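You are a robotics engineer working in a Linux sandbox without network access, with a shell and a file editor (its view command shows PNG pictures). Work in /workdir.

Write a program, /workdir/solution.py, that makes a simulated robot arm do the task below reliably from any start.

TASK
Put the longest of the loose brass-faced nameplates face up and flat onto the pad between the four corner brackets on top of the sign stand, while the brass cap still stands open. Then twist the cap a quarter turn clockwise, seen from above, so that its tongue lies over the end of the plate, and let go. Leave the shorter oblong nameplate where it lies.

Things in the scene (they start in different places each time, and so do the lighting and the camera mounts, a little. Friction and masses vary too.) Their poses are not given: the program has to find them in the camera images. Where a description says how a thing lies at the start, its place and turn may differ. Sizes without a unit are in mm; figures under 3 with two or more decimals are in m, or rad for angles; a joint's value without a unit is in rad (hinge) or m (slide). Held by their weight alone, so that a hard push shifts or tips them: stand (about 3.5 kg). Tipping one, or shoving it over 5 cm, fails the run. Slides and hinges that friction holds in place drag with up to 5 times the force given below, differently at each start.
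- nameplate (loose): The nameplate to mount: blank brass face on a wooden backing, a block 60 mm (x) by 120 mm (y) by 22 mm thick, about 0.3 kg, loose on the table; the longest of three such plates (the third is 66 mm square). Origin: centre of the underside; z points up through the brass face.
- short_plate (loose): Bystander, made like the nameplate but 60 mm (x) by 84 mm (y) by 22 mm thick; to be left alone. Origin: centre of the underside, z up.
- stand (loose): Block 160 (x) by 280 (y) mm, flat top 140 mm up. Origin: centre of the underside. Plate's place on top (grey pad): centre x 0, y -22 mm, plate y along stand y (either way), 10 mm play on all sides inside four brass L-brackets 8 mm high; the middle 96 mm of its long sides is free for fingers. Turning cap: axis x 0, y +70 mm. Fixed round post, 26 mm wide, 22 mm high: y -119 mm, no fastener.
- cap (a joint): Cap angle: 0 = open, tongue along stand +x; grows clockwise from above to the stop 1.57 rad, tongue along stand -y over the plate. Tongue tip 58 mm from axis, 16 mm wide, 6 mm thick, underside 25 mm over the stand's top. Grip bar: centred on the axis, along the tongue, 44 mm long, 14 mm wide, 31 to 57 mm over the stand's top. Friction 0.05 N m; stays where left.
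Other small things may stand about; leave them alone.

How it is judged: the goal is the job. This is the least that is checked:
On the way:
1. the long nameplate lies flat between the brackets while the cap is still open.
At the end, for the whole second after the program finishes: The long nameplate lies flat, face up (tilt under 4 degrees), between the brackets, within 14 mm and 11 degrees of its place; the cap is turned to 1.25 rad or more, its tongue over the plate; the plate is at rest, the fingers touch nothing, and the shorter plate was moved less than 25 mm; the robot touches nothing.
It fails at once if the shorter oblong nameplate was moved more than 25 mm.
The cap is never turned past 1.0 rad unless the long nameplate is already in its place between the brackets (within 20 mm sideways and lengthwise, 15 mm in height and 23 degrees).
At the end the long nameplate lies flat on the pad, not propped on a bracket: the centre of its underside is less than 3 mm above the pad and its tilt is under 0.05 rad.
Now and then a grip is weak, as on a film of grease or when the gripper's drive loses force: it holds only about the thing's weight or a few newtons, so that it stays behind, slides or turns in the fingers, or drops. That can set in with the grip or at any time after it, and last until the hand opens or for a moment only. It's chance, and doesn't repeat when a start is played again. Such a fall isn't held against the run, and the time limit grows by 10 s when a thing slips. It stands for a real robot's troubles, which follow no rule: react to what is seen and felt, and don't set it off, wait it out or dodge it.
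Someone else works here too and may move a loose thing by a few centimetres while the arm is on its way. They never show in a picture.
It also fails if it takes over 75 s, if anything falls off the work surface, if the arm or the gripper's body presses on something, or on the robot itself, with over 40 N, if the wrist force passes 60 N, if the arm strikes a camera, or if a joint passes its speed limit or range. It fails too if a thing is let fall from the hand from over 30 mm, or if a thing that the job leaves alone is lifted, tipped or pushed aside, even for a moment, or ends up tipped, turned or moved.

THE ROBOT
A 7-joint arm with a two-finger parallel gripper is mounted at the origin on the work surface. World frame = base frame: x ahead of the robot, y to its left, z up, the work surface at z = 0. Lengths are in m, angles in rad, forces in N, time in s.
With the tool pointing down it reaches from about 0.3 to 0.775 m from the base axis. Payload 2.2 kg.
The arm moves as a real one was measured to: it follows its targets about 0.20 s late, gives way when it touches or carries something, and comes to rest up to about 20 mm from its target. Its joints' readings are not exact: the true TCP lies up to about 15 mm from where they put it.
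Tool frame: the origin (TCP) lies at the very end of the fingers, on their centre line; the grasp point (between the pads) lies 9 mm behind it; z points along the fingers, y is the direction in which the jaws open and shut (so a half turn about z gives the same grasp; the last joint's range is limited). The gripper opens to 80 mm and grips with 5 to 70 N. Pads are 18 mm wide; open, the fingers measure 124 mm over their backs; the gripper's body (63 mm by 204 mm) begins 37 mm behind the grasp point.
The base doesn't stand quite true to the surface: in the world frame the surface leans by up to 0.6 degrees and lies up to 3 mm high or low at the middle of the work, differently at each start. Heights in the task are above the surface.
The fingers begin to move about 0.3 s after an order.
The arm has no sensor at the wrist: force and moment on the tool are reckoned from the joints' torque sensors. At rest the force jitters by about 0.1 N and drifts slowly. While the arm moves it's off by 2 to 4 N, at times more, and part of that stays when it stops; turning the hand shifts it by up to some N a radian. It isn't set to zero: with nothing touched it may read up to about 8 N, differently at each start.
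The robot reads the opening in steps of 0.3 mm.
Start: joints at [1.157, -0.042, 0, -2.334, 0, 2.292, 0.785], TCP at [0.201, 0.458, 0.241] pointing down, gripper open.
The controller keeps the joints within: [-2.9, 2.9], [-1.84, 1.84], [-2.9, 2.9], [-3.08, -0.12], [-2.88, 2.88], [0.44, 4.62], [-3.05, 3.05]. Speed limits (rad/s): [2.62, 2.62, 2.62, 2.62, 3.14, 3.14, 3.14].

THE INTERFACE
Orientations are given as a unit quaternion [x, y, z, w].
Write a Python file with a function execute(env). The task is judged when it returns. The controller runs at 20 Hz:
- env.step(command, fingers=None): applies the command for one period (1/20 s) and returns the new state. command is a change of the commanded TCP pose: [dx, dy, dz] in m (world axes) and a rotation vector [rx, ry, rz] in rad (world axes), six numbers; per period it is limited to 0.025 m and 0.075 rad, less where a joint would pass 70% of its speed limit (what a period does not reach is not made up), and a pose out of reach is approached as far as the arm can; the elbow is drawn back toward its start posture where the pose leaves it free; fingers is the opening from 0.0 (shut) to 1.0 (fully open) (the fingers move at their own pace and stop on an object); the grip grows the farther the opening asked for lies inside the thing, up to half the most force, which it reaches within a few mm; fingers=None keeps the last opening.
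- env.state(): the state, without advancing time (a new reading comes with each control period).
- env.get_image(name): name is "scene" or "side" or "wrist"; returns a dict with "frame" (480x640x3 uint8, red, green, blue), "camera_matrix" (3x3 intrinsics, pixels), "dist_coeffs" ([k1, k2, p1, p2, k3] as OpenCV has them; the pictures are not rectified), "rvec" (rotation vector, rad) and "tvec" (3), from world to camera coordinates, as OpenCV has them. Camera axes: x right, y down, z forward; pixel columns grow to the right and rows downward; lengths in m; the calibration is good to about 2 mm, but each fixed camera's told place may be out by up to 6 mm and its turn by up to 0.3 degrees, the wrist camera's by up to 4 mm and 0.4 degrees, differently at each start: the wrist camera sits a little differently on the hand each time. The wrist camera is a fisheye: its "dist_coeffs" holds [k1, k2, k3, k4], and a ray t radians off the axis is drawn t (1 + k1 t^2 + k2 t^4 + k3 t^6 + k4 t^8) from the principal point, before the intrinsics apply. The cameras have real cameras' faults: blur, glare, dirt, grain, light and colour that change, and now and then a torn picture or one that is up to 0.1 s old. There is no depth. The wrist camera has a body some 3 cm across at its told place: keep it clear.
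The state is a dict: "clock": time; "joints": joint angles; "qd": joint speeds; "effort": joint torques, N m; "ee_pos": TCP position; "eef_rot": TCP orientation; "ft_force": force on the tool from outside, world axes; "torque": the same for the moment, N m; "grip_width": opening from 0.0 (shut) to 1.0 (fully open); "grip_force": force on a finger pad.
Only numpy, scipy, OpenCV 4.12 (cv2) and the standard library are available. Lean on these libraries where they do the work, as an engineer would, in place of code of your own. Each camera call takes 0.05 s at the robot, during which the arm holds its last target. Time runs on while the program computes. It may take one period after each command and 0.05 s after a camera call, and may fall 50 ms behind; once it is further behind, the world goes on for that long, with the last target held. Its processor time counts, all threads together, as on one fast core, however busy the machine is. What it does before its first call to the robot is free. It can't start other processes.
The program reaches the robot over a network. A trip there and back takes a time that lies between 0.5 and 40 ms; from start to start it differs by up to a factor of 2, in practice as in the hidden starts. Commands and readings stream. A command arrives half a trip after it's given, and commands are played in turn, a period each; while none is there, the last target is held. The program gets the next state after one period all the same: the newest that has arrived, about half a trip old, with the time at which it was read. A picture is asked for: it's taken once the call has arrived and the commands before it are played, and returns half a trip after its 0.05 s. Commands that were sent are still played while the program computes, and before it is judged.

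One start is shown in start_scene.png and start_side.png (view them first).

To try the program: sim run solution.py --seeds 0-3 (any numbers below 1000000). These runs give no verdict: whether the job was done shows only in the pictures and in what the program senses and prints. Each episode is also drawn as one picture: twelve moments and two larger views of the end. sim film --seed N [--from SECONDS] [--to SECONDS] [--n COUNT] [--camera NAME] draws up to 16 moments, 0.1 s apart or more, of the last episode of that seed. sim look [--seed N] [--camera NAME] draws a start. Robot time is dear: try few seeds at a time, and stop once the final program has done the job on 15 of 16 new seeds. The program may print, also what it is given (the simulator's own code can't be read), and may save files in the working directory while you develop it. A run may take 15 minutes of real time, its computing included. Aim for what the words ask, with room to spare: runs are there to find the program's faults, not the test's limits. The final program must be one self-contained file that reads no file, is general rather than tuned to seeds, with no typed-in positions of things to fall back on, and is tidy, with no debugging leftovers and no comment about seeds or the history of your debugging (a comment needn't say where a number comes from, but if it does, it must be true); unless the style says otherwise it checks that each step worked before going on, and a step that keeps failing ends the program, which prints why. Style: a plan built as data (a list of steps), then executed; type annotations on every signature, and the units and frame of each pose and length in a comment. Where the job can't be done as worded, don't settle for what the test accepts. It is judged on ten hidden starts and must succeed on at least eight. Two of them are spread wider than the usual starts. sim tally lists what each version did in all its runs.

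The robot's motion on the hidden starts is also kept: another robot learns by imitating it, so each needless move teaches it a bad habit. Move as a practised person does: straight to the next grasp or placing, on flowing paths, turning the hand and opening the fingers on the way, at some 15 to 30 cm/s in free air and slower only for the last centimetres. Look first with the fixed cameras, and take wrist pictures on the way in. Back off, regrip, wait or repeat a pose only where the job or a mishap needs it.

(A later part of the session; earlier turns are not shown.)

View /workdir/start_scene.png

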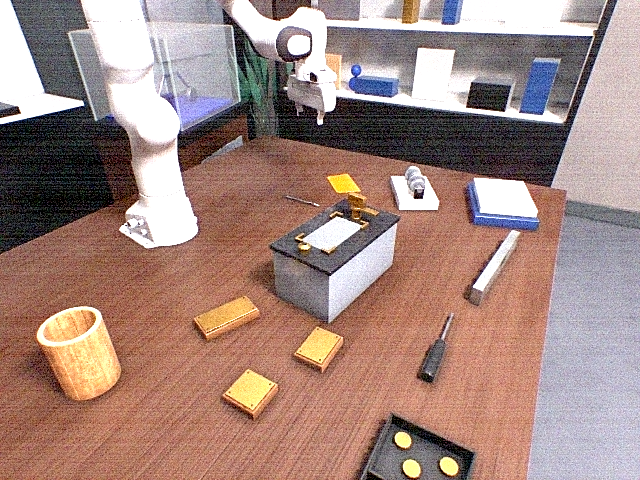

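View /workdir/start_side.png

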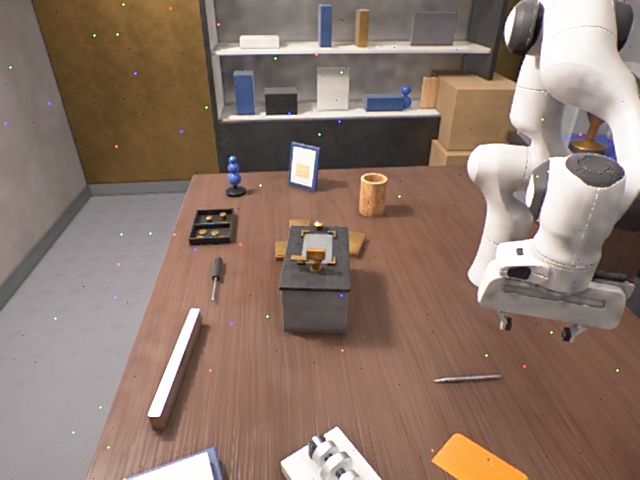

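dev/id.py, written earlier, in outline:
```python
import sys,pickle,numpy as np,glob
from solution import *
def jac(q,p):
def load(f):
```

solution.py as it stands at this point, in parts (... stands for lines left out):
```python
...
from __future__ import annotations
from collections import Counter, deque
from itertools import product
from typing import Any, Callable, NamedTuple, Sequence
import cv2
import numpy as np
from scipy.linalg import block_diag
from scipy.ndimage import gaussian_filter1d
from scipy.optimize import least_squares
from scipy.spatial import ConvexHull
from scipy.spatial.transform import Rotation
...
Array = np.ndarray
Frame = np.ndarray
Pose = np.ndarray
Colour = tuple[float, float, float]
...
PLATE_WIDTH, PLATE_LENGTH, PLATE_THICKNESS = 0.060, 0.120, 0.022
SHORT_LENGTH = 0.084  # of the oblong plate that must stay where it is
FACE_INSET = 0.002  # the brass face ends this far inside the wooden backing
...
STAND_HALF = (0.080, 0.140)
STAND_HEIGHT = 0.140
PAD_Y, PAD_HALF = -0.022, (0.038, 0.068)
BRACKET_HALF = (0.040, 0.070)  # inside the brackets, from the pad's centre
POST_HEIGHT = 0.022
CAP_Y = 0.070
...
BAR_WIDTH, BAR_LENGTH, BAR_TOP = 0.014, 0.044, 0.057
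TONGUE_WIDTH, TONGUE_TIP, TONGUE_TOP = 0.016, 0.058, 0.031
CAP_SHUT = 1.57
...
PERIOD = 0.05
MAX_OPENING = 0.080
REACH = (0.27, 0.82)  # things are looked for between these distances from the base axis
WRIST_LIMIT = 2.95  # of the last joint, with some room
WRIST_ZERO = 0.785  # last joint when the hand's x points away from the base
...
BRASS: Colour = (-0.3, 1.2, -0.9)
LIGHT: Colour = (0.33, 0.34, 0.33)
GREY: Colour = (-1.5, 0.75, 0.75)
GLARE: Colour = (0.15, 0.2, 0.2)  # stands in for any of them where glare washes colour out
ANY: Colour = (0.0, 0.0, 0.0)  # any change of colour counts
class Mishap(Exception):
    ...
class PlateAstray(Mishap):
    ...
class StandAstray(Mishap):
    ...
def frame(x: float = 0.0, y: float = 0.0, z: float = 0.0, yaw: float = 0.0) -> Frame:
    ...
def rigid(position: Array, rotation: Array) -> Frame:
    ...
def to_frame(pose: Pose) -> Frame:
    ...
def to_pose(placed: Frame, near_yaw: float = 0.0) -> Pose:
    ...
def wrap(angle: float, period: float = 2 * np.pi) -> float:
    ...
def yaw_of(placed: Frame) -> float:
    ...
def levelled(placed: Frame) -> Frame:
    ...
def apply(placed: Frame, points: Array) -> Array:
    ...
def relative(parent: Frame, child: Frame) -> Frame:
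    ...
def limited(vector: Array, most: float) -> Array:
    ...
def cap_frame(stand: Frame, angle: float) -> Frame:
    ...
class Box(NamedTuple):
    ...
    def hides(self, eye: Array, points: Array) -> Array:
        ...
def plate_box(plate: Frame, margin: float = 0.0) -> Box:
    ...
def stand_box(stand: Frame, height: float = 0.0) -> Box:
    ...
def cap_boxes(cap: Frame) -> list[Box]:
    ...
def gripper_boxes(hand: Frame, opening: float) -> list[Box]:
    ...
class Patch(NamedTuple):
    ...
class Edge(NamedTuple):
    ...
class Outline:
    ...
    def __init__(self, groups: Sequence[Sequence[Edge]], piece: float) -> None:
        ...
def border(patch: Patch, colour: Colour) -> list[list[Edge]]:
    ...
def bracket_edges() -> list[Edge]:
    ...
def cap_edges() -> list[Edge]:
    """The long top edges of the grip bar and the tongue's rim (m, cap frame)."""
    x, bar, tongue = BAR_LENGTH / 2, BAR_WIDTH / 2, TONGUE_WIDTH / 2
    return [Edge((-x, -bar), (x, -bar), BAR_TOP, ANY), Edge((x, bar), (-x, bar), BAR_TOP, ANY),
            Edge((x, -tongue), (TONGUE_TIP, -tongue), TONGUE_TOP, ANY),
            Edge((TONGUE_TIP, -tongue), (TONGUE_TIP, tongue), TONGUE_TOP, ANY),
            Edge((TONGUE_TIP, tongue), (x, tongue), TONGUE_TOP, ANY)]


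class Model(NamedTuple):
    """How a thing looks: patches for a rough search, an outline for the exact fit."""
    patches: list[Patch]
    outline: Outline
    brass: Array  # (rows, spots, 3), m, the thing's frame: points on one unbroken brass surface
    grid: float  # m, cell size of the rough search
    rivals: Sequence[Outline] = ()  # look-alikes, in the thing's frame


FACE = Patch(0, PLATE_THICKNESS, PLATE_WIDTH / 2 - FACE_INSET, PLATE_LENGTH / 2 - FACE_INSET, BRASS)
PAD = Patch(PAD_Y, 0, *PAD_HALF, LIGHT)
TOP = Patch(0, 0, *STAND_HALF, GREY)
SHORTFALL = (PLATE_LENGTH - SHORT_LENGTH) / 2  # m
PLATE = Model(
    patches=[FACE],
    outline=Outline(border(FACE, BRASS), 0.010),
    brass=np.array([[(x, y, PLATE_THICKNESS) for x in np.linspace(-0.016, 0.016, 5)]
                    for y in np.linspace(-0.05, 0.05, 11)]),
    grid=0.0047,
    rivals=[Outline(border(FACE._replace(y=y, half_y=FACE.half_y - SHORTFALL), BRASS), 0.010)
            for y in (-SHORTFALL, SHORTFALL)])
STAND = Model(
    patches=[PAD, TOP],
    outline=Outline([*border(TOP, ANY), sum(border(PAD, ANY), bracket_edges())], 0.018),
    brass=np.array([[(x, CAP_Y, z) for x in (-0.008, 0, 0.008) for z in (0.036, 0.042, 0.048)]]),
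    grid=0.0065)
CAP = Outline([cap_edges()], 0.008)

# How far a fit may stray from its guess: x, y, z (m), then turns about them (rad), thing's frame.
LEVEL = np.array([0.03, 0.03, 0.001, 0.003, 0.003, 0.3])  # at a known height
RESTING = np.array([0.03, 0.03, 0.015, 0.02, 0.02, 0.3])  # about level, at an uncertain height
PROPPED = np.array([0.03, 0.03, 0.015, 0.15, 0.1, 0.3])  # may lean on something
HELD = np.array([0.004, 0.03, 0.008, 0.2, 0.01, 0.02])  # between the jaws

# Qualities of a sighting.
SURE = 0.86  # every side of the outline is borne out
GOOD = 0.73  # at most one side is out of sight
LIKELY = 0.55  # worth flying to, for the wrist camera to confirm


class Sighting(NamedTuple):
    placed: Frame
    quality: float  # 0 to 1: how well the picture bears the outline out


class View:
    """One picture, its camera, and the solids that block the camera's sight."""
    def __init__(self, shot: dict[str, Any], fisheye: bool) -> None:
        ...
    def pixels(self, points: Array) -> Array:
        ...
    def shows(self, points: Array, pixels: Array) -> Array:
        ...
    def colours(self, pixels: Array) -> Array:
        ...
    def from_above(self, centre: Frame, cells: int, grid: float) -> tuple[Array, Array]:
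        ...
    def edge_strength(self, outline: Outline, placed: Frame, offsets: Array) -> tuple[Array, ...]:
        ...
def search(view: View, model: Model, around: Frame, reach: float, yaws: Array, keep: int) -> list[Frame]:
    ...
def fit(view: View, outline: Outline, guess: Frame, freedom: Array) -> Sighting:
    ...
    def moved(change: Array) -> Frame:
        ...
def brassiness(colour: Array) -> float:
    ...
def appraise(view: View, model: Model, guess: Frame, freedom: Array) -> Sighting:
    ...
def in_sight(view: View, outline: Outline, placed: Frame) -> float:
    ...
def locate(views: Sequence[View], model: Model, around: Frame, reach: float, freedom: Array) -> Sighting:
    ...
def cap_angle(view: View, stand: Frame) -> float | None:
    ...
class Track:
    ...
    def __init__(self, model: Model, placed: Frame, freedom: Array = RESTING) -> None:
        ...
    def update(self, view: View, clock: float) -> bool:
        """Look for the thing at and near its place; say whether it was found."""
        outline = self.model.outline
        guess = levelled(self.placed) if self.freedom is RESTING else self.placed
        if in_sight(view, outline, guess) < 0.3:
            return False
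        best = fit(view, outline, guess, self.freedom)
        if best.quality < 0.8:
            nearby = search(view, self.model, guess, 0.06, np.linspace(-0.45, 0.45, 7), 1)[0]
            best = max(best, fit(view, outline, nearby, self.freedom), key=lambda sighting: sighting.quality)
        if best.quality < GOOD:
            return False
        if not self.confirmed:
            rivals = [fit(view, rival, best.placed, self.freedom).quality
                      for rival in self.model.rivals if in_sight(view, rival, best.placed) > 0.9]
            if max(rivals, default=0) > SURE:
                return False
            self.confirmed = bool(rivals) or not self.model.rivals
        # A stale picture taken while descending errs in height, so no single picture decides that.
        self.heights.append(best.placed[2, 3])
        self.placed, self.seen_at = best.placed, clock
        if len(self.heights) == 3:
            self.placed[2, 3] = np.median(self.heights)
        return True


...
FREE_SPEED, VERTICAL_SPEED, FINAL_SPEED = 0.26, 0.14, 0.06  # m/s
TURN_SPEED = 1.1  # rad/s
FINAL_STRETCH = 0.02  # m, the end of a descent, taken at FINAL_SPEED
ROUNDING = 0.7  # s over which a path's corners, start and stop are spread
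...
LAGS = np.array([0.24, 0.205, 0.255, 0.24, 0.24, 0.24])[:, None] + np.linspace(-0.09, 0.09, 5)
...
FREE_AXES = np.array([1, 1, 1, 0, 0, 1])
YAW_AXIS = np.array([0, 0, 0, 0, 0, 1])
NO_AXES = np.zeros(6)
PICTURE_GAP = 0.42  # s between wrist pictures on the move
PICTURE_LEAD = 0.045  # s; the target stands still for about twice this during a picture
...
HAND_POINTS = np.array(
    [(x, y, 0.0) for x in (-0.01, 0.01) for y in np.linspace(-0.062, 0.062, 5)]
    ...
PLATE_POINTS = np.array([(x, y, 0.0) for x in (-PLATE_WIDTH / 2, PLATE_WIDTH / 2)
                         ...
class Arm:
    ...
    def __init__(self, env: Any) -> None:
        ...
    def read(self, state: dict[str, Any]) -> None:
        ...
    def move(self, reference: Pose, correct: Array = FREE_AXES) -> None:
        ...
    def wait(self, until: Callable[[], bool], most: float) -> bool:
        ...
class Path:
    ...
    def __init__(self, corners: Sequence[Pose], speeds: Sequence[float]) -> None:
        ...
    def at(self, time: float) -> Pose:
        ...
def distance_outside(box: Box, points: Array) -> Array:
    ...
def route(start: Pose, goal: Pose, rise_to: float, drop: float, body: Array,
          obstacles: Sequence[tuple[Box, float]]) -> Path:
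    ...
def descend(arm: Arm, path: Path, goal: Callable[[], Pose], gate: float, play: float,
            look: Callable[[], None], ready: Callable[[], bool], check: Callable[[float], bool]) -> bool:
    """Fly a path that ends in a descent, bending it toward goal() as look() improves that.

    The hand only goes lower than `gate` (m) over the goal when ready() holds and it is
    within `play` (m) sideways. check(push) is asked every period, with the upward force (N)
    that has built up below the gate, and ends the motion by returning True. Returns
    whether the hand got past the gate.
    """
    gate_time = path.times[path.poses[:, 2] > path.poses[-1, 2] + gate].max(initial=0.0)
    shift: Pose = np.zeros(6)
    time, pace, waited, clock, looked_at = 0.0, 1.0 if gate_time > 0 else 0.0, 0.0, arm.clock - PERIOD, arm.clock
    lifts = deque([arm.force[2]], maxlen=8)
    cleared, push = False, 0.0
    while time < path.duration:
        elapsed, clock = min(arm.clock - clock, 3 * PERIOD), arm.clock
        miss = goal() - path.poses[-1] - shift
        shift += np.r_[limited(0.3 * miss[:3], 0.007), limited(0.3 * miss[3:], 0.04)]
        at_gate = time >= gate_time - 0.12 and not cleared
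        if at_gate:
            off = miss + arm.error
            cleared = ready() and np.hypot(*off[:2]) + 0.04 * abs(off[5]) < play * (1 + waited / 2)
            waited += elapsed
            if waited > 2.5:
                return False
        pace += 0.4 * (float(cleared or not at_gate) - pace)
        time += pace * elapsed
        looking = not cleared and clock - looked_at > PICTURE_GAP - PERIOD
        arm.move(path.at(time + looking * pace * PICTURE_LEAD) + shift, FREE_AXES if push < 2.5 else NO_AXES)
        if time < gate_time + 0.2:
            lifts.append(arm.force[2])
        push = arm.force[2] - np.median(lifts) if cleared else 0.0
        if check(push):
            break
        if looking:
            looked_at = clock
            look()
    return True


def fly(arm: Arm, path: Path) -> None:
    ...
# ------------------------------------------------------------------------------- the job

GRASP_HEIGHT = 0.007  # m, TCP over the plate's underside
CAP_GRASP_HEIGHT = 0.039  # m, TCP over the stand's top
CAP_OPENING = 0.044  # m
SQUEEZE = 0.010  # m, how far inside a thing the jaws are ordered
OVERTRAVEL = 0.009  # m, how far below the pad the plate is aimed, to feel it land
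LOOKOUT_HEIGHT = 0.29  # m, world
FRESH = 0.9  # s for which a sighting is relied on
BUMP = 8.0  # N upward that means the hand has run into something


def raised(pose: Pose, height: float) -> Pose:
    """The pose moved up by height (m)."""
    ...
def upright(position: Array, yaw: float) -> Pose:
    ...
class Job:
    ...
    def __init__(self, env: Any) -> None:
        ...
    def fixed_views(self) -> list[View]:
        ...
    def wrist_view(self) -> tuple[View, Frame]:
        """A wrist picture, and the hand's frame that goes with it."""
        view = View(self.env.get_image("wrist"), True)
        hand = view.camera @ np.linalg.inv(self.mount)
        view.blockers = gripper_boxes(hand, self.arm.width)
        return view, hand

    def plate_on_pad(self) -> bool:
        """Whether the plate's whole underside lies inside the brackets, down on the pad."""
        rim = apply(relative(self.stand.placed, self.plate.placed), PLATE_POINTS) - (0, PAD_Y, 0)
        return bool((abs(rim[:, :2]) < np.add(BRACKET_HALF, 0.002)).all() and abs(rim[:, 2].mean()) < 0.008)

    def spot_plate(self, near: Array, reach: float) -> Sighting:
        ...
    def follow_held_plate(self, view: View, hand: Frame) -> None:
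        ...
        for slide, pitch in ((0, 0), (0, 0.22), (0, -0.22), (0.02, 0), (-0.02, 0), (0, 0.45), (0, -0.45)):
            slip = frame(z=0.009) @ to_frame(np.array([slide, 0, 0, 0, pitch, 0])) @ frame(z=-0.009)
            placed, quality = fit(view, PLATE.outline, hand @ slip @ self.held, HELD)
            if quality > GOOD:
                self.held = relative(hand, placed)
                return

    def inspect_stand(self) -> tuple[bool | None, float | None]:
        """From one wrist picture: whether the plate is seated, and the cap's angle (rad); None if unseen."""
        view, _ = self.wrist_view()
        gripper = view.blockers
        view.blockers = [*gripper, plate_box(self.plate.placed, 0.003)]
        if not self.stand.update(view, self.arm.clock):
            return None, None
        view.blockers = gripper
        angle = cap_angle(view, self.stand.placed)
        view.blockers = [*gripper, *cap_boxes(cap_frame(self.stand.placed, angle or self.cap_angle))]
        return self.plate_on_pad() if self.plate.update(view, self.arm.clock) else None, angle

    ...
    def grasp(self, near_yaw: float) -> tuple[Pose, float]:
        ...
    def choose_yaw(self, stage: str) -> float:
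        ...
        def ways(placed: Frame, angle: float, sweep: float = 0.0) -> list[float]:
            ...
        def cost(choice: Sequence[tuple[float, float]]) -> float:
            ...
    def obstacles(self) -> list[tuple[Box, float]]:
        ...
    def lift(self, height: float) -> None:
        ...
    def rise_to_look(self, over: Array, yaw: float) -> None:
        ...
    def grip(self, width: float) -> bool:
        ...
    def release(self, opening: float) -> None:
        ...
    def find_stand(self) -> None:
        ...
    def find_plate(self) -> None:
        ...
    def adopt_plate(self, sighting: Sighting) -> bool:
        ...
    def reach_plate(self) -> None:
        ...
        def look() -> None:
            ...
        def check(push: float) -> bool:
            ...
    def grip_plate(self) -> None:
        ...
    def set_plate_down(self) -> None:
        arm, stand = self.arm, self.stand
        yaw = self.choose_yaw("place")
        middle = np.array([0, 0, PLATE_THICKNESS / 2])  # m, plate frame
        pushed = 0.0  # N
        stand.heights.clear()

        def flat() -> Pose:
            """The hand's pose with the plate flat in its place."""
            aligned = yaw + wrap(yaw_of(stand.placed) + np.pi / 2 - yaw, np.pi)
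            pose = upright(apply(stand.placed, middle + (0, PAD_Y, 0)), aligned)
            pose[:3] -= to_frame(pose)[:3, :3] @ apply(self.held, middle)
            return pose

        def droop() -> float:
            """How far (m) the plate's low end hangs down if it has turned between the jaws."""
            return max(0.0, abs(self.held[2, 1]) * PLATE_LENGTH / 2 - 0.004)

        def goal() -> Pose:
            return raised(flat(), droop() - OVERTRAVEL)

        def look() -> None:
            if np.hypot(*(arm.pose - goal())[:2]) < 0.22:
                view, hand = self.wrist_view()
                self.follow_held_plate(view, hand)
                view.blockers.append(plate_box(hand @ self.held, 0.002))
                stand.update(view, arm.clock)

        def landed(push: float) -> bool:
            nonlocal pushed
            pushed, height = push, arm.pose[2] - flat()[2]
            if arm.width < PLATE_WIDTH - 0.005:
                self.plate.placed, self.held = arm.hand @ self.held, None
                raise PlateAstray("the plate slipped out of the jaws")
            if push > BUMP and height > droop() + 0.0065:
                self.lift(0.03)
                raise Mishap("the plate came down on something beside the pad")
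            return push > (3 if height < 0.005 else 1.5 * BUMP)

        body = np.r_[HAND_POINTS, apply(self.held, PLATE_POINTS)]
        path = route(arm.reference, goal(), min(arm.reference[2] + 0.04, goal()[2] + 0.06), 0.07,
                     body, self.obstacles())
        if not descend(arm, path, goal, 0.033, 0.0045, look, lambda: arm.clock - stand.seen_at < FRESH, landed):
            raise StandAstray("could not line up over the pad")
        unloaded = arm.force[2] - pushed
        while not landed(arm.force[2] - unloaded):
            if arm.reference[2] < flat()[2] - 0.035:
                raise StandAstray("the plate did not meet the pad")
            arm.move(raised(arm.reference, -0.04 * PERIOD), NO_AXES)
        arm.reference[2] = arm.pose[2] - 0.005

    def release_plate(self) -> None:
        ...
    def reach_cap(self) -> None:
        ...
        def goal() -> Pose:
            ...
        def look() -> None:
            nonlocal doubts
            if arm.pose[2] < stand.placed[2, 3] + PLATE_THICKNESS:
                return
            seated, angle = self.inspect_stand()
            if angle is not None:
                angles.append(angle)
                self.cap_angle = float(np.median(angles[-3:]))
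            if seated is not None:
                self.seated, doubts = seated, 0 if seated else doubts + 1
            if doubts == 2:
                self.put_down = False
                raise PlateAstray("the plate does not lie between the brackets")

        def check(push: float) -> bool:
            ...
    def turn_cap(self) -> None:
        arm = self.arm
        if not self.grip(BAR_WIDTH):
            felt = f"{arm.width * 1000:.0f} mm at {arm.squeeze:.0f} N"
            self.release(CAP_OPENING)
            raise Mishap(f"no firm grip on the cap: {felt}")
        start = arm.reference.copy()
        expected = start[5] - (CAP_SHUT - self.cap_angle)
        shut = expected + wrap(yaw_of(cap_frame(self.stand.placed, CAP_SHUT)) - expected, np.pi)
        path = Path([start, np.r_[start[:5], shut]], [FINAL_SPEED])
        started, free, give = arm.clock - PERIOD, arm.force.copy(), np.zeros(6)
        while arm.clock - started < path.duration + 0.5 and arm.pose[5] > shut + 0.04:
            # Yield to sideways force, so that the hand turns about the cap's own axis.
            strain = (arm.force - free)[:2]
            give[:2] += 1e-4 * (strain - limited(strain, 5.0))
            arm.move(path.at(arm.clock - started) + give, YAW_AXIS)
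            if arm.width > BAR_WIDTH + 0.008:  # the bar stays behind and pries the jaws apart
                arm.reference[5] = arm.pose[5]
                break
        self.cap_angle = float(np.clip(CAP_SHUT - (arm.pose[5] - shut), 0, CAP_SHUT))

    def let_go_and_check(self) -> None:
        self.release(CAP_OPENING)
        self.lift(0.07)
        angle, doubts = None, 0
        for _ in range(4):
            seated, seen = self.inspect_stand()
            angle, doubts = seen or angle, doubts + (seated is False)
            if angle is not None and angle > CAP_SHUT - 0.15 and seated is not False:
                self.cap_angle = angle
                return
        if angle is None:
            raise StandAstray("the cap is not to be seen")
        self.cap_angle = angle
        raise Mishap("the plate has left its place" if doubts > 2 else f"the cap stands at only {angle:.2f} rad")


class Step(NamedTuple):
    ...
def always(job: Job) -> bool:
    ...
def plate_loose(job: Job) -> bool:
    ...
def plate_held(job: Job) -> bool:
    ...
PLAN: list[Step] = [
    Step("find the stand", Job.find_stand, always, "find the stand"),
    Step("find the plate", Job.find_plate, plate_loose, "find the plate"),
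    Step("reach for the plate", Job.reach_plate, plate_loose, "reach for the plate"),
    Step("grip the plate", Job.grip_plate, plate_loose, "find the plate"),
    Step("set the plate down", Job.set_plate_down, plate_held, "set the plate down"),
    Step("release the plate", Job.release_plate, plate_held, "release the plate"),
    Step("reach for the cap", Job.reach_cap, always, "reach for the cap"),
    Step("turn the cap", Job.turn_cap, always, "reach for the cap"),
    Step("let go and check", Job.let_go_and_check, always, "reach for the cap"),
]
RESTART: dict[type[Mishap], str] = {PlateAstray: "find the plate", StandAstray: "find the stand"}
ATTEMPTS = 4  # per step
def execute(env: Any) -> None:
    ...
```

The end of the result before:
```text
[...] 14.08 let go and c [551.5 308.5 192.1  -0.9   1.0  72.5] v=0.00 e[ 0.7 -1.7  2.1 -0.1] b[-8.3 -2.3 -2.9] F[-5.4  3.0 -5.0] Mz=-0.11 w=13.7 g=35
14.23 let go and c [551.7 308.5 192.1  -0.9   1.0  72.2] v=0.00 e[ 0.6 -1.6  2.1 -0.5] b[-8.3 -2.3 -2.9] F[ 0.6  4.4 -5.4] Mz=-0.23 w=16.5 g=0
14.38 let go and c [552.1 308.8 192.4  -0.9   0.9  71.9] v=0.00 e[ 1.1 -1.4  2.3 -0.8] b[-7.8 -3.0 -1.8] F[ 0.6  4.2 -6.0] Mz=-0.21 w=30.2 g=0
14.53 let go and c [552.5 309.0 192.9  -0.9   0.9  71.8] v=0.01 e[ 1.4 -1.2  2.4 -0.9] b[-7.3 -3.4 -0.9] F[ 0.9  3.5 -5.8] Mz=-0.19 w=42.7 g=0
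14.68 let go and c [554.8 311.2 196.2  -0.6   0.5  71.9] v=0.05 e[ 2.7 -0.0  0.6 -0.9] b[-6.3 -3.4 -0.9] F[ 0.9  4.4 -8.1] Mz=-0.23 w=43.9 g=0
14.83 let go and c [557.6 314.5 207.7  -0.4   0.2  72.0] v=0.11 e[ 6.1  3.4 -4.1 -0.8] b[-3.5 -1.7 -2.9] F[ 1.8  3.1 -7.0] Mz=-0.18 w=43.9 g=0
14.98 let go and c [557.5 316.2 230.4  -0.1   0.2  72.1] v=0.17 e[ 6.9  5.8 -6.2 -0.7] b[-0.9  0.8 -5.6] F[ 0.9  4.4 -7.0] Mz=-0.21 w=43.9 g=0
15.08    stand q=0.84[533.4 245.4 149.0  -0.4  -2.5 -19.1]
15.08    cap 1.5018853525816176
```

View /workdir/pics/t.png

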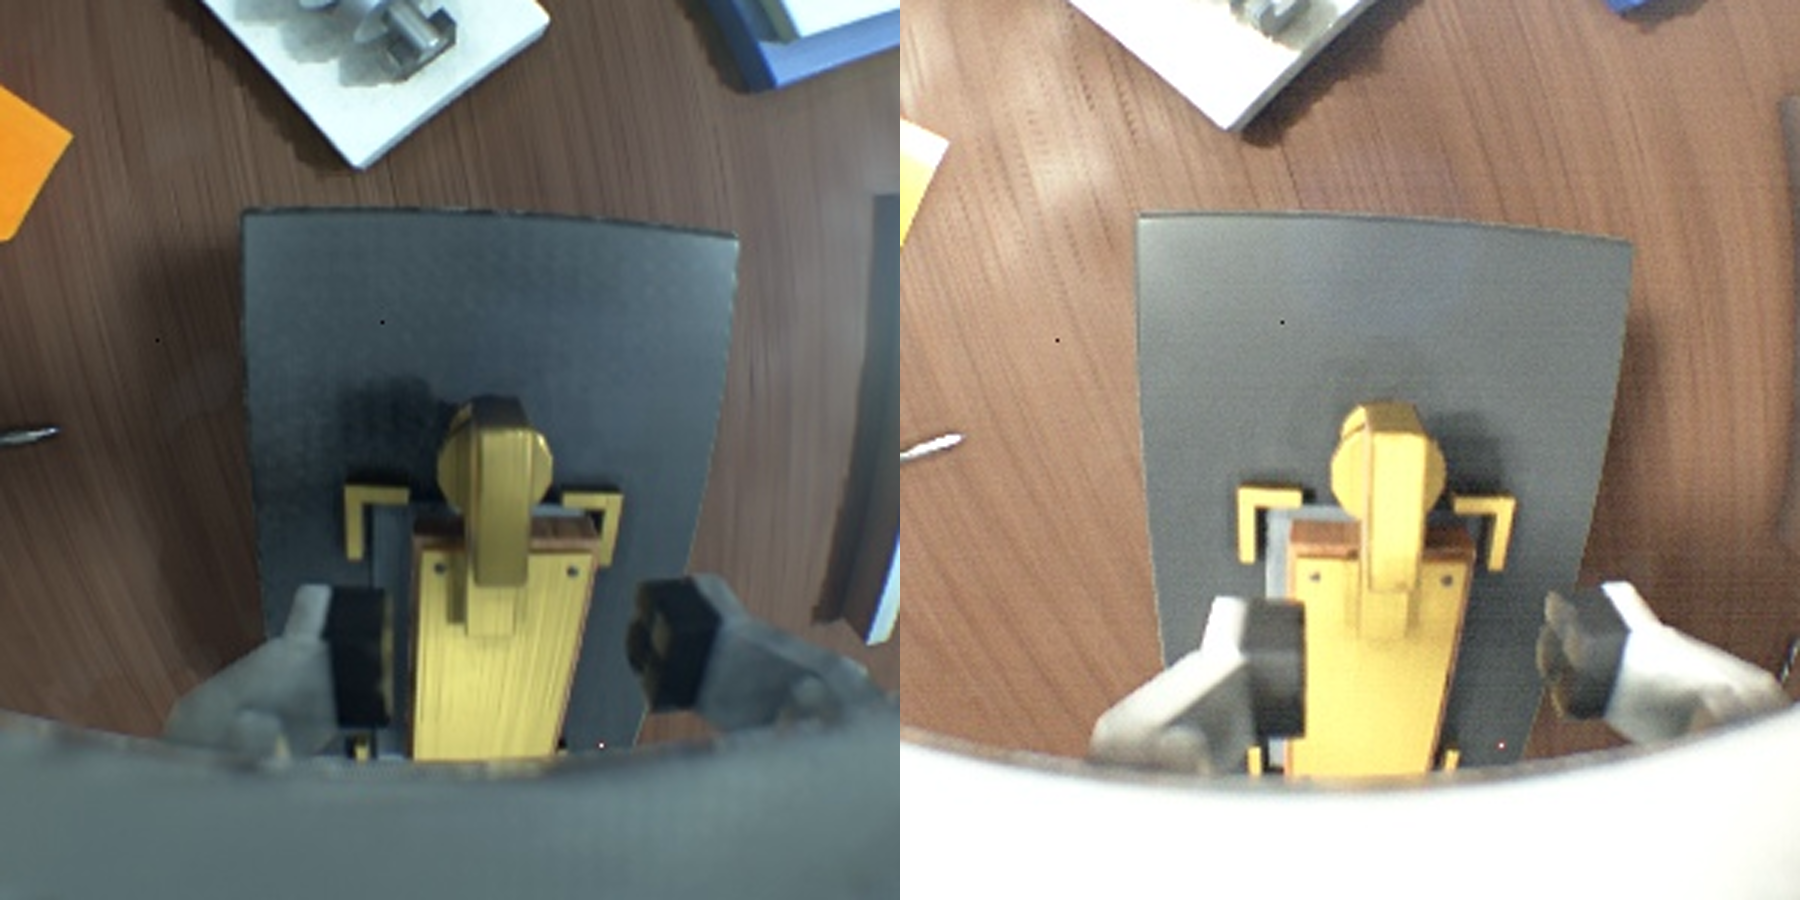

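```bash
cd /workdir; python3 - <<'E'
s=open('solution.py').read()
def rep(a,b,n=1):
    global s
    assert s.count(a)==n,(a,s.count(a));s=s.replace(a,b)
rep("        arm.reference[2] = arm.pose[2] - 0.005\n","        # A light pressure stays on, so that the plate does not slide while the jaws start to open.\n        arm.reference[2] = arm.pose[2] - OVERTRAVEL\n")
rep("looking = not cleared and clock - looked_at > PICTURE_GAP - PERIOD","looking = time < gate_time + 0.25 and clock - looked_at > PICTURE_GAP - PERIOD")
rep('''        at_gate = time >=''','''        if cleared and np.hypot(*miss[:2]) > 0.012:
            return False
        at_gate = time >=''')
rep('''whether the hand got past the gate.''','''False if the hand could not be lined up.''')
rep('''    grid: float  # m, cell size of the rough search
''','''    grid: float  # m, cell size of the rough search
    enough: float  # the least quality of a sighting by which it is tracked
''')
rep("    grid=0.0047,\n","    grid=0.0047,\n    enough=GOOD,\n");rep("    grid=0.0065)","    grid=0.0065,\n    enough=0.65)")
rep('''        if best.quality < GOOD:
            return False
        if not self.confirmed''','''        if best.quality < self.model.enough:
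            return False
        if not self.confirmed''')
q=s[s.index("# Qualities of a sighting."):s.index("class Sighting")]
s=s.replace(q,"\n");rep("FACE = Patch(",q.rstrip()+"\n\nFACE = Patch(")
rep("        if best.quality < 0.8:\n","        if best.quality < self.model.enough + 0.06:\n")
rep("cap_frame(self.stand.placed, CAP_SHUT)) - expected, np.pi)","cap_frame(self.stand.placed, CAP_SHUT + OVERTURN)) - expected, np.pi)")
rep("LOOKOUT_HEIGHT = 0.29","OVERTURN = 0.02  # rad past the cap's stop, for the play in wrist and grip\nLOOKOUT_HEIGHT = 0.29")
rep("def plate_on_pad(self) -> bool:","def plate_on_pad(self, slack: float = 0.002) -> bool:")
rep('''down on the pad."""''','''down on the pad, give or take slack (m)."""''')
rep("np.add(BRACKET_HALF, 0.002)).all() and abs(rim[:, 2].mean()) < 0.008)","np.add(BRACKET_HALF, slack)).all() and abs(rim[:, 2].mean()) < 0.006 + slack)")
rep("def inspect_stand(self) ->","def inspect_stand(self, slack: float) ->")
rep("return self.plate_on_pad() if","return self.plate_on_pad(slack) if")
rep("seated, angle = self.inspect_stand()","seated, angle = self.inspect_stand(0.002)")
rep("seated, seen = self.inspect_stand()","seated, seen = self.inspect_stand(0.007)")
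open('solution.py','w').write(s)
E
sim run dev/wrap.py --seeds 9-20 | grep -v "drawn\|printed" | sed 's/peaks (forces.*limit)://'
```

```text
seed 9: ran (16.96 s, 0.38 s of it while the program computed)
   {'wrist_N': 7.48, 'joint_speed': 0.38}; upsets: ['nameplate was moved 22 mm at 4.2 s']
    3.0 s, reach for the plate: the plate lies too close to the stand to be grasped
    Done at 15.6 s: plate between the brackets, cap at 1.56 rad.
    rel [ 6.4 -2.3 -0.3] [-1.3 -4.7  0.5]
    err [-1.1  0.6  4.7] worst1.4 slow0 [2.9 0.1 6.8] worst2.9 slow3 [-3.  -1.7 -1.1] worst6.2 slow5
    log 4527038 0.0 0.0 3.0 3.0 3.0 5.5 5.8 9.0 9.4 12.1 14.3
seed 10: ran (19.34 s, 0.12 s of it while the program computed)
   {'wrist_N': 6.8, 'joint_speed': 0.46}
    5.4 s, set the plate down: the plate slipped out of the jaws
    Done at 17.9 s: plate between the brackets, cap at 1.56 rad.
    rel [ 5.1  1.7 -1. ] [  0.1  -0.9 178.9]
    err [-1.  -0.4 -0.2] worst2.0 slow6 [ 2.9 -0.4  2.5] worst3.4 slow1 [-0.1 -1.1  0.8] worst1.7 slow2
    log 4640508 0.0 0.0 0.0 4.4 4.7 5.4 6.0 7.9 8.2 11.1 11.5 14.3 16.7
seed 11: ran (18.05 s, 0.17 s of it while the program computed)
   {'wrist_N': 11.85, 'joint_speed': 0.47}
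    Done at 16.6 s: plate between the brackets, cap at 1.56 rad.
    rel [ 2.8 -1.  -1.5] [ -0.7  -0.5 179.9]
    err [ 4.2 -0.  -1.5] worst4.5 slow1 [-0.1 -0.5  1. ] worst1.8 slow6 [ 2.8 -1.5  0.1] worst3.3 slow7
    log 4098006 0.0 0.0 0.0 5.4 5.7 9.6 10.0 13.2 15.4
seed 12: ran (16.2 s, 0.15 s of it while the program computed)
   {'wrist_N': 7.87, 'joint_speed': 0.37}
    Done at 14.8 s: plate between the brackets, cap at 1.56 rad.
    rel [ 6.3 -0.4 -1.6] [  3.    0.4 179.6]
    err [ 2.3  0.6 -1.4] worst3.2 slow1 [4.2 1.3 1.6] worst4.4 slow1 [0.5 1.1 0.3] worst1.2 slow5
    log 4320617 0.0 0.0 0.0 4.6 4.9 8.2 8.6 11.3 13.5
seed 13: ran (15.69 s, 0.23 s of it while the program computed)
   {'wrist_N': 9.47, 'joint_speed': 0.51}; upsets: ['nameplate was moved 32 mm at 2.6 s']
    Done at 14.3 s: plate between the brackets, cap at 1.56 rad.
    rel [ 5.3  1.4 -4.1] [ -0.5   0.9 179.1]
    err [ 2.3 -0.3 -0.4] worst3.3 slow0 [3.3 2.5 3.3] worst4.2 slow1 [0.2 1.2 0.1] worst2.3 slow5
    log 4110465 0.0 0.0 0.0 4.2 4.5 7.7 8.1 10.8 13.0
seed 14: ran (17.21 s, 0.17 s of it while the program computed)
   {'wrist_N': 4.73, 'joint_speed': 0.49}
    Done at 15.8 s: plate between the brackets, cap at 1.56 rad.
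    rel [ 3.  -0.2 -1. ] [  -1.5   -0.1 -179.6]
    err [3.2 1.2 0.5] worst3.8 slow0 [0.5 0.  0.2] worst4.1 slow8 [ 3.5  2.4 -0.2] worst4.3 slow8
    log 4509396 0.0 0.0 0.0 4.5 4.8 8.6 9.0 12.3 14.6
seed 15: ran (16.53 s, 0.26 s of it while the program computed)
   {'wrist_N': 8.19, 'joint_speed': 0.39}
    Done at 15.1 s: plate between the brackets, cap at 1.56 rad.
    rel [ 4.8 -0.3 -0.1] [-4.8  0.2  1.1]
    err [5.2 0.9 3.1] worst5.3 slow0 [ 0.3 -0.1  2.8] worst1.6 slow0 [0.1 0.7 0.3] worst2.9 slow4
    log 4504857 0.0 0.0 0.0 4.8 5.1 8.3 8.7 11.6 13.9
seed 16: ran (16.28 s, 0.3 s of it while the program computed)
   {'wrist_N': 8.35, 'joint_speed': 0.57}; upsets: ['nameplate was moved 20 mm at 2.8 s']
    Done at 14.9 s: plate between the brackets, cap at 1.57 rad.
    rel [5.5 4.9 0.8] [  0.1   1.  179. ]
    err [1.5 0.3 0.4] worst5.6 slow0 [3.  2.2 2.8] worst3.7 slow2 [ 0.2  2.  -0.1] worst3.2 slow3
    log 4506104 0.0 0.0 0.0 4.7 5.1 8.2 8.6 11.3 13.6
seed 17: ran (17.62 s, 0.2 s of it while the program computed)
   {'wrist_N': 7.66, 'joint_speed': 0.5}
    Done at 16.2 s: plate between the brackets, cap at 1.56 rad.
    rel [ 6.6  0.4 -2.3] [ -1.   -0.6 179.5]
    err [-0.1 -0.8  1.1] worst4.7 slow0 [4.3 0.5 4.4] worst4.3 slow1 [ 1.3 -0.7  0.2] worst1.5 slow5
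    log 4179175 0.0 0.0 0.0 5.3 5.6 9.2 9.7 12.7 15.0
seed 18: ran (17.26 s, 0.23 s of it while the program computed)
   {'wrist_N': 10.58, 'joint_speed': 0.44}; upsets: ['nameplate was moved 35 mm at 3.5 s']
    Done at 15.8 s: plate between the brackets, cap at 1.56 rad.
    rel [ 6.7  2.7 -4.4] [  -0.     0.2 -178.9]
    err [ 4.9  0.4 -2.7] worst4.9 slow0 [4.2 0.7 2.2] worst7.1 slow2 [-0.6  0.8 -0.2] worst1.2 slow2
    log 4218511 0.0 0.0 0.0 5.0 5.3 9.3 9.7 12.4 14.6
seed 19: ran (15.54 s, 0.12 s of it while the program computed)
   {'wrist_N': 11.47, 'joint_speed': 0.57}
    Done at 14.1 s: plate between the brackets, cap at 1.61 rad.
    rel [ 8.2  3.  -0.5] [   0.     0.2 -180. ]
    err [ 1.6 -2.  -2. ] worst3.1 slow1 [4.5 0.9 3.4] worst4.6 slow0 [ 0.4 -1.1  0. ] worst1.9 slow4
    log 4255075 0.0 0.0 0.0 4.1 4.4 7.5 7.9 10.6 12.9
seed 20: ran (17.62 s, 0.09 s of it while the program computed)
   {'wrist_N': 7.7, 'joint_speed': 0.49}; upsets: ['nameplate was moved 26 mm at 3.2 s']
    Done at 16.2 s: plate between the brackets, cap at 1.56 rad.
    rel [3.6 0.2 2.9] [  -1.1    1.9 -179.9]
    err [ 5.3  2.  -0.8] worst5.8 slow0 [-1.  -0.7  0.1] worst6.3 slow8 [ 4.1 -0.2 -0.4] worst4.2 slow9
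    log 4611507 0.0 0.0 0.0 4.9 5.2 8.9 9.3 12.6 14.9
12 run
```

```bash
cd /workdir; cat > dev/id3.py <<'E'
import sys;sys.path.insert(0,'dev')
from id import *
A=[];Y=[];
for f in sorted(glob.glob('data/run*')):
    log=pickle.load(open(f,'rb'))[0]
    t,C,X,Q,J,ok,held,QD=load(f);ph=np.array([l[0] for l in log]);Rf=np.array([l[2] for l in log]);E=np.array([l[5] for l in log])
    due=lambda C,s=0: np.array([np.mean([np.interp(t-a-s,t,c) for a in l],0) for c,l in zip(C.T,LAGS)]).T
    r=X-due(C);v=(due(Rf,-.05)-due(Rf,.05))/.1
    u=X[:,:2]/np.linalg.norm(X[:,:2],axis=1)[:,None];rad=lambda a:(a[:,:2]*u).sum(1)
    for p in ('reach for the plate','set the plate down','reach for the cap'):
        i=np.where(ph==p)[0];i=i[t[i]>t[i[-1]]-1.6][:-3];i=i[ok[i]]
        if p[0]=='s': print(f[9:16],(rad(E)[i][::2]*1e3).round(0),(v[i,2][::2]*100).round(0))
        a=np.c_[v[:,2],rad(v),np.tanh(v[:,2]/.02),np.tanh(rad(v)/.02)][i];y=np.c_[rad(r),r[:,2]][i]
        A.append(a-a.mean(0));Y.append(y-y.mean(0))
A=np.vstack(A);Y=np.vstack(Y)
for cols in ([0],[0,1],[0,2],[0,1,2,3]):
    x=np.linalg.lstsq(A[:,cols],Y,rcond=None)[0];print(cols,(x.T*1e3).round(1).tolist(),Y.std(0)*1e3,(Y-A[:,cols]@x).std(0)*1e3)
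E
python3 dev/id3.py;  python3 dev/show.py 4527038 2 5.6 4 | cut -c1-200
```

View /workdir/pics/t.png

```text
4098006 [ -4.  -5.  -7.  -9. -10.  -9.  -9.  -8.  -3.  -1.  -0.  -1.] [ 1. -1. -4. -5. -9. -7. -2. -1. -0. -0. -3. -6.]
4110465 [ -8.  -9. -12. -12. -12.  -8.  -6.  -4.  -2.  -1.   1.   2.   3.] [  7.   3.   2.   1.   1.  -4.  -6. -10.  -8.  -2.  -3.  -6.  -7.]
4175252 [-10. -12. -12. -11. -10.  -9.  -6.  -3.   1.  -0.   1.   2.] [ 13.   7.   1.   0.   0.   0.  -2.  -5. -16. -13. -11. -14.]
4179175 [ -8. -10. -10. -10.  -7.  -6.  -5.  -4.  -3.  -1.   2.   3.] [  1.   0.   1.   1.  -3.  -7. -18. -12.  -6.  -4.  -5.  -6.]
4218511 [ -3.  -4.  -8.  -9. -11. -11. -10.  -8.  -3.  -1.   1.] [ 2.  1.  1.  1. -1. -8. -8. -6. -3. -1. -3.]
4255075 [-12. -15. -15. -11. -10.  -5.  -1.  -0.  -0.   0.   1.   3.] [  7.   3.   1.   1.   1.  -3.  -5. -10.  -8.  -2.  -5.  -8.]
4292612 [-6. -6. -4. -4. -4. -6. -7. -7. -5. -5. -4. -3.] [ 1. -0. -0.  0. -2. -8. -6. -4. -2. -0. -3. -6.]
4320617 [-10. -10. -11. -12.  -9.  -7.  -4.  -2.  -1.   0.   3.   3.] [ 6.  3.  1.  0.  0. -1. -9. -8. -4. -7. -7. -6.]
4355651 [-10.  -8.  -8.  -9.  -9.  -8.  -6.  -6.  -5.  -2.  -0.  -0.  -0.] [ 13.  12.   8.   4.   1.   0.   0.   2.  -3.  -6. -14. -19. -17.]
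4386653 [-6. -8. -8. -8. -8. -8. -9. -9. -5. -3. -1. -1. -0.] [  7.   8.   7.   5.   4.   2.   1.   1.   0.  -3.  -8. -11. -12.]
4504857 [ -6.  -8. -10. -11. -12. -11. -10.  -5.  -3.  -1.   1.   1.] [  2.   0.   0.  -1.  -8.  -9. -13.  -9.  -1.  -2.  -4.  -5.]
4506104 [ -7.  -7. -11. -11. -12. -10.  -7.  -5.  -2.  -1.   1.   2.] [  8.   3.   2.   1.   0.  -4.  -6. -10.  -7.  -1.  -3.  -6.]
4509396 [-3. -2. -4. -8. -8. -8. -7. -6. -5. -2. -2. -1.] [-0. -2. -7. -8. -3. -1. -1. -0.  0. -1. -4. -7.]
4527038 [-12. -14. -13. -10.  -8.  -4.  -1.   1.   0.   0.   1.   2.] [  7.   3.   2.   2.   2.  -2.  -5. -13. -10.  -7.  -7.  -6.]
4611507 [-5. -4. -5. -7. -9. -9. -8. -7. -6. -5. -2.] [ -1.  -2.  -4. -11.  -5.  -2.  -1.  -0.  -0.  -2.  -5.]
4640508 [  1.  -7. -10. -12. -10.  -9.  -8.  -5.  -3.  -2.  -0.   0.] [13.  7.  4.  3.  2.  1. -4. -7. -7. -7. -5. -6.]
[0] [[45.6], [60.8]] [3.8  3.85] [3.18 2.66]
[0, 1] [[35.6, 49.3], [55.0, 28.6]] [3.8  3.85] [2.39 2.37]
[0, 2] [[17.8, 2.8], [53.0, 0.8]] [3.8  3.85] [3.   2.65]
[0, 1, 2, 3] [[17.2, 46.7, 1.9, -0.1], [50.1, 38.2, 0.7, -1.7]] [3.8  3.85] [2.28 2.33]
2.12 find the pla [460.8 134.4 278.9   0.1  -0.7  22.5] v=0.27 e[-5.7 -3.6  2.9  0.2] b[-3.0  1.9 -0.1] F[-2.4 -2.2 -2.7] Mz=0.27 w=80.1 g=0
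2.32 find the pla [496.2  97.4 280.3  -0.2  -0.8  16.9] v=0.25 e[-3.6 -1.4  1.0  0.3] b[-4.7  1.1  0.3] F[-4.7 -1.2 -3.5] Mz=0.29 w=80.1 g=0
2.52 find the pla [530.6  59.7 283.1  -0.3  -0.7  11.1] v=0.26 e[-2.7  0.6  0.1  0.1] b[-6.0  1.5  0.2] F[-4.8 -0.9 -3.2] Mz=0.31 w=80.1 g=0
2.72 find the pla [563.5  21.6 286.7  -0.4  -0.6   5.7] v=0.24 e[-2.5  0.8  0.3  0.0] b[-7.2  2.0  0.4] F[-3.8 -2.0 -2.7] Mz=0.35 w=80.1 g=0
2.92 find the pla [588.8  -7.0 287.6  -0.6  -0.4   1.9] v=0.15 e[-2.1 -1.7 -0.7  0.3] b[-8.3  1.2  0.1] F[-3.5 -2.2 -2.7] Mz=0.34 w=80.1 g=0
2.97    stand q=0.20[655.9 217.3  99.1   5.0  -0.7  11.3]
2.97    stand q=0.87[673.5 172.5 139.7  -0.5  -0.9   8.9]
2.97    plate q=0.49[631.6 304.6 147.7   6.4  -6.9  85.3]
2.97    plate q=0.18[738.2 346.6 146.8   1.6   2.5  17.6]
2.97    plate q=0.46[658.0 283.7 170.0 -10.2   1.2  11.3]
2.97    plate q=0.57[596.4 330.7 149.6  -2.8   4.6  57.8]
2.97    plate q=0.97[576.5 -52.3   2.0   1.9  -4.4  42.5]
2.97    rival q=0.43[579.1 -49.0  11.6   3.6  -8.8  43.5]
2.97    rival q=0.45[576.4 -52.2   2.0   2.5  -3.9  42.2]
2.97 reach for the plate
2.97 find the plate
2.97    stand q=0.90[673.2 172.9 139.2  -0.2  -0.9   8.8]
2.97    plate q=0.53[621.7 318.1 137.1   6.4   6.6  99.8]
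2.97    plate q=0.81[675.4 106.4 187.1 -10.1  -6.9   5.5]
2.97    plate q=0.18[737.4 342.7 143.8  -1.3   0.1  16.6]
2.97    plate q=0.41[669.5  99.3 142.8   6.6 -10.1  97.4]
2.97    plate q=0.18[666.5 160.7 144.6  -1.5  -6.1  84.9]
2.97    plate q=0.97[576.0 -52.4   1.1   2.6  -3.5  41.9]
2.97    rival q=0.58[575.4 -54.7  -3.9   0.5  -4.0  42.6]
2.97    rival q=0.52[575.8 -52.5   0.8   2.2  -3.5  41.9]
2.97 reach for the plate
3.42 reach for th [603.5 -11.7 286.6  -1.0  -0.0   1.2] v=0.01 e[ 3.6  0.3 -3.6  1.2] b[-6.5  0.7 -2.1] F[-3.6 -3.0 -4.0] Mz=0.46 w=80.1 g=0
3.42    plate q=0.97[576.3 -52.5   1.7   1.5  -4.5  42.5]
3.42    rival q=0.62[578.4 -49.9   9.1   2.9  -7.4  42.9]
3.42    rival q=0.44[575.8 -52.4   1.0   2.3  -3.6  42.0]
3.71 reach for th [602.6 -18.7 279.9  -0.9   0.6  -3.4] v=0.05 e[ 3.8  0.0 -0.2  0.9] b[-4.4  0.9 -2.3] F[-3.7 -2.6 -1.1] Mz=0.52 w=80.1 g=0
3.81    plate q=0.97[574.7 -52.4   0.7   1.9  -3.8  42.3]
3.99 reach for th [596.8 -40.0 237.1  -0.8   1.3 -19.3] v=0.22 e[ 1.3  1.1 -0.5  0.6] b[-3.4  1.4 -2.3] F[-3.6 -0.6 -3.4] Mz=0.26 w=80.1 g=0
4.19 reach for th [593.9 -52.4 205.1  -0.6   1.3 -29.2] v=0.19 e[-0.1 -0.2 -3.2  2.4] b[-3.8  0.9 -4.1] F[-4.6 -1.7 -1.0] Mz=0.51 w=80.1 g=0
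4.19    plate q=0.23[576.9 -39.5   3.0   3.5  -4.8  40.4]
4.19    plate q=0.97[551.7 -62.2   1.7  -1.9   1.6  43.3]
4.47 reach for th [586.9 -67.7 144.4  -0.7   1.6 -43.1] v=0.18 e[-2.5 -0.6 -1.1  1.4] b[-5.0  1.0 -4.8] F[-4.0 -2.2 -2.9] Mz=0.46 w=80.1 g=0
4.58    plate q=0.97[550.3 -58.8   1.7   0.3  -1.3  41.7]
4.76 reach for th [561.6 -57.4  80.0  -0.6   1.6 -46.6] v=0.25 e[ 1.4  0.1 -1.7  0.5] b[-4.8  0.4 -7.0] F[-4.6 -2.6 -4.0] Mz=0.35 w=80.1 g=0
4.96 reach for th [550.7 -52.6  55.8  -0.7   1.5 -47.8] v=0.10 e[ 1.0  1.9 -0.6 -0.3] b[-4.4  1.6 -6.9] F[-5.2 -2.7 -2.2] Mz=0.43 w=80.1 g=0
4.96    plate q=0.97[549.9 -57.4   2.9   0.9  -1.4  41.7]
5.24 reach for th [543.5 -50.4  33.1  -0.5   1.5 -48.2] v=0.06 e[ 0.2  0.1  6.2 -0.1] b[-4.2  1.6 -3.1] F[-3.8 -1.7 -2.5] Mz=0.37 w=80.1 g=0
5.44 reach for th [541.7 -48.7  20.2  -0.4   1.4 -48.4] v=0.07 e[-0.2  0.3  5.0 -0.1] b[-4.3  1.7 -1.0] F[-4.0 -2.5 -2.4] Mz=0.38 w=80.1 g=0
5.54 grip the plate
```

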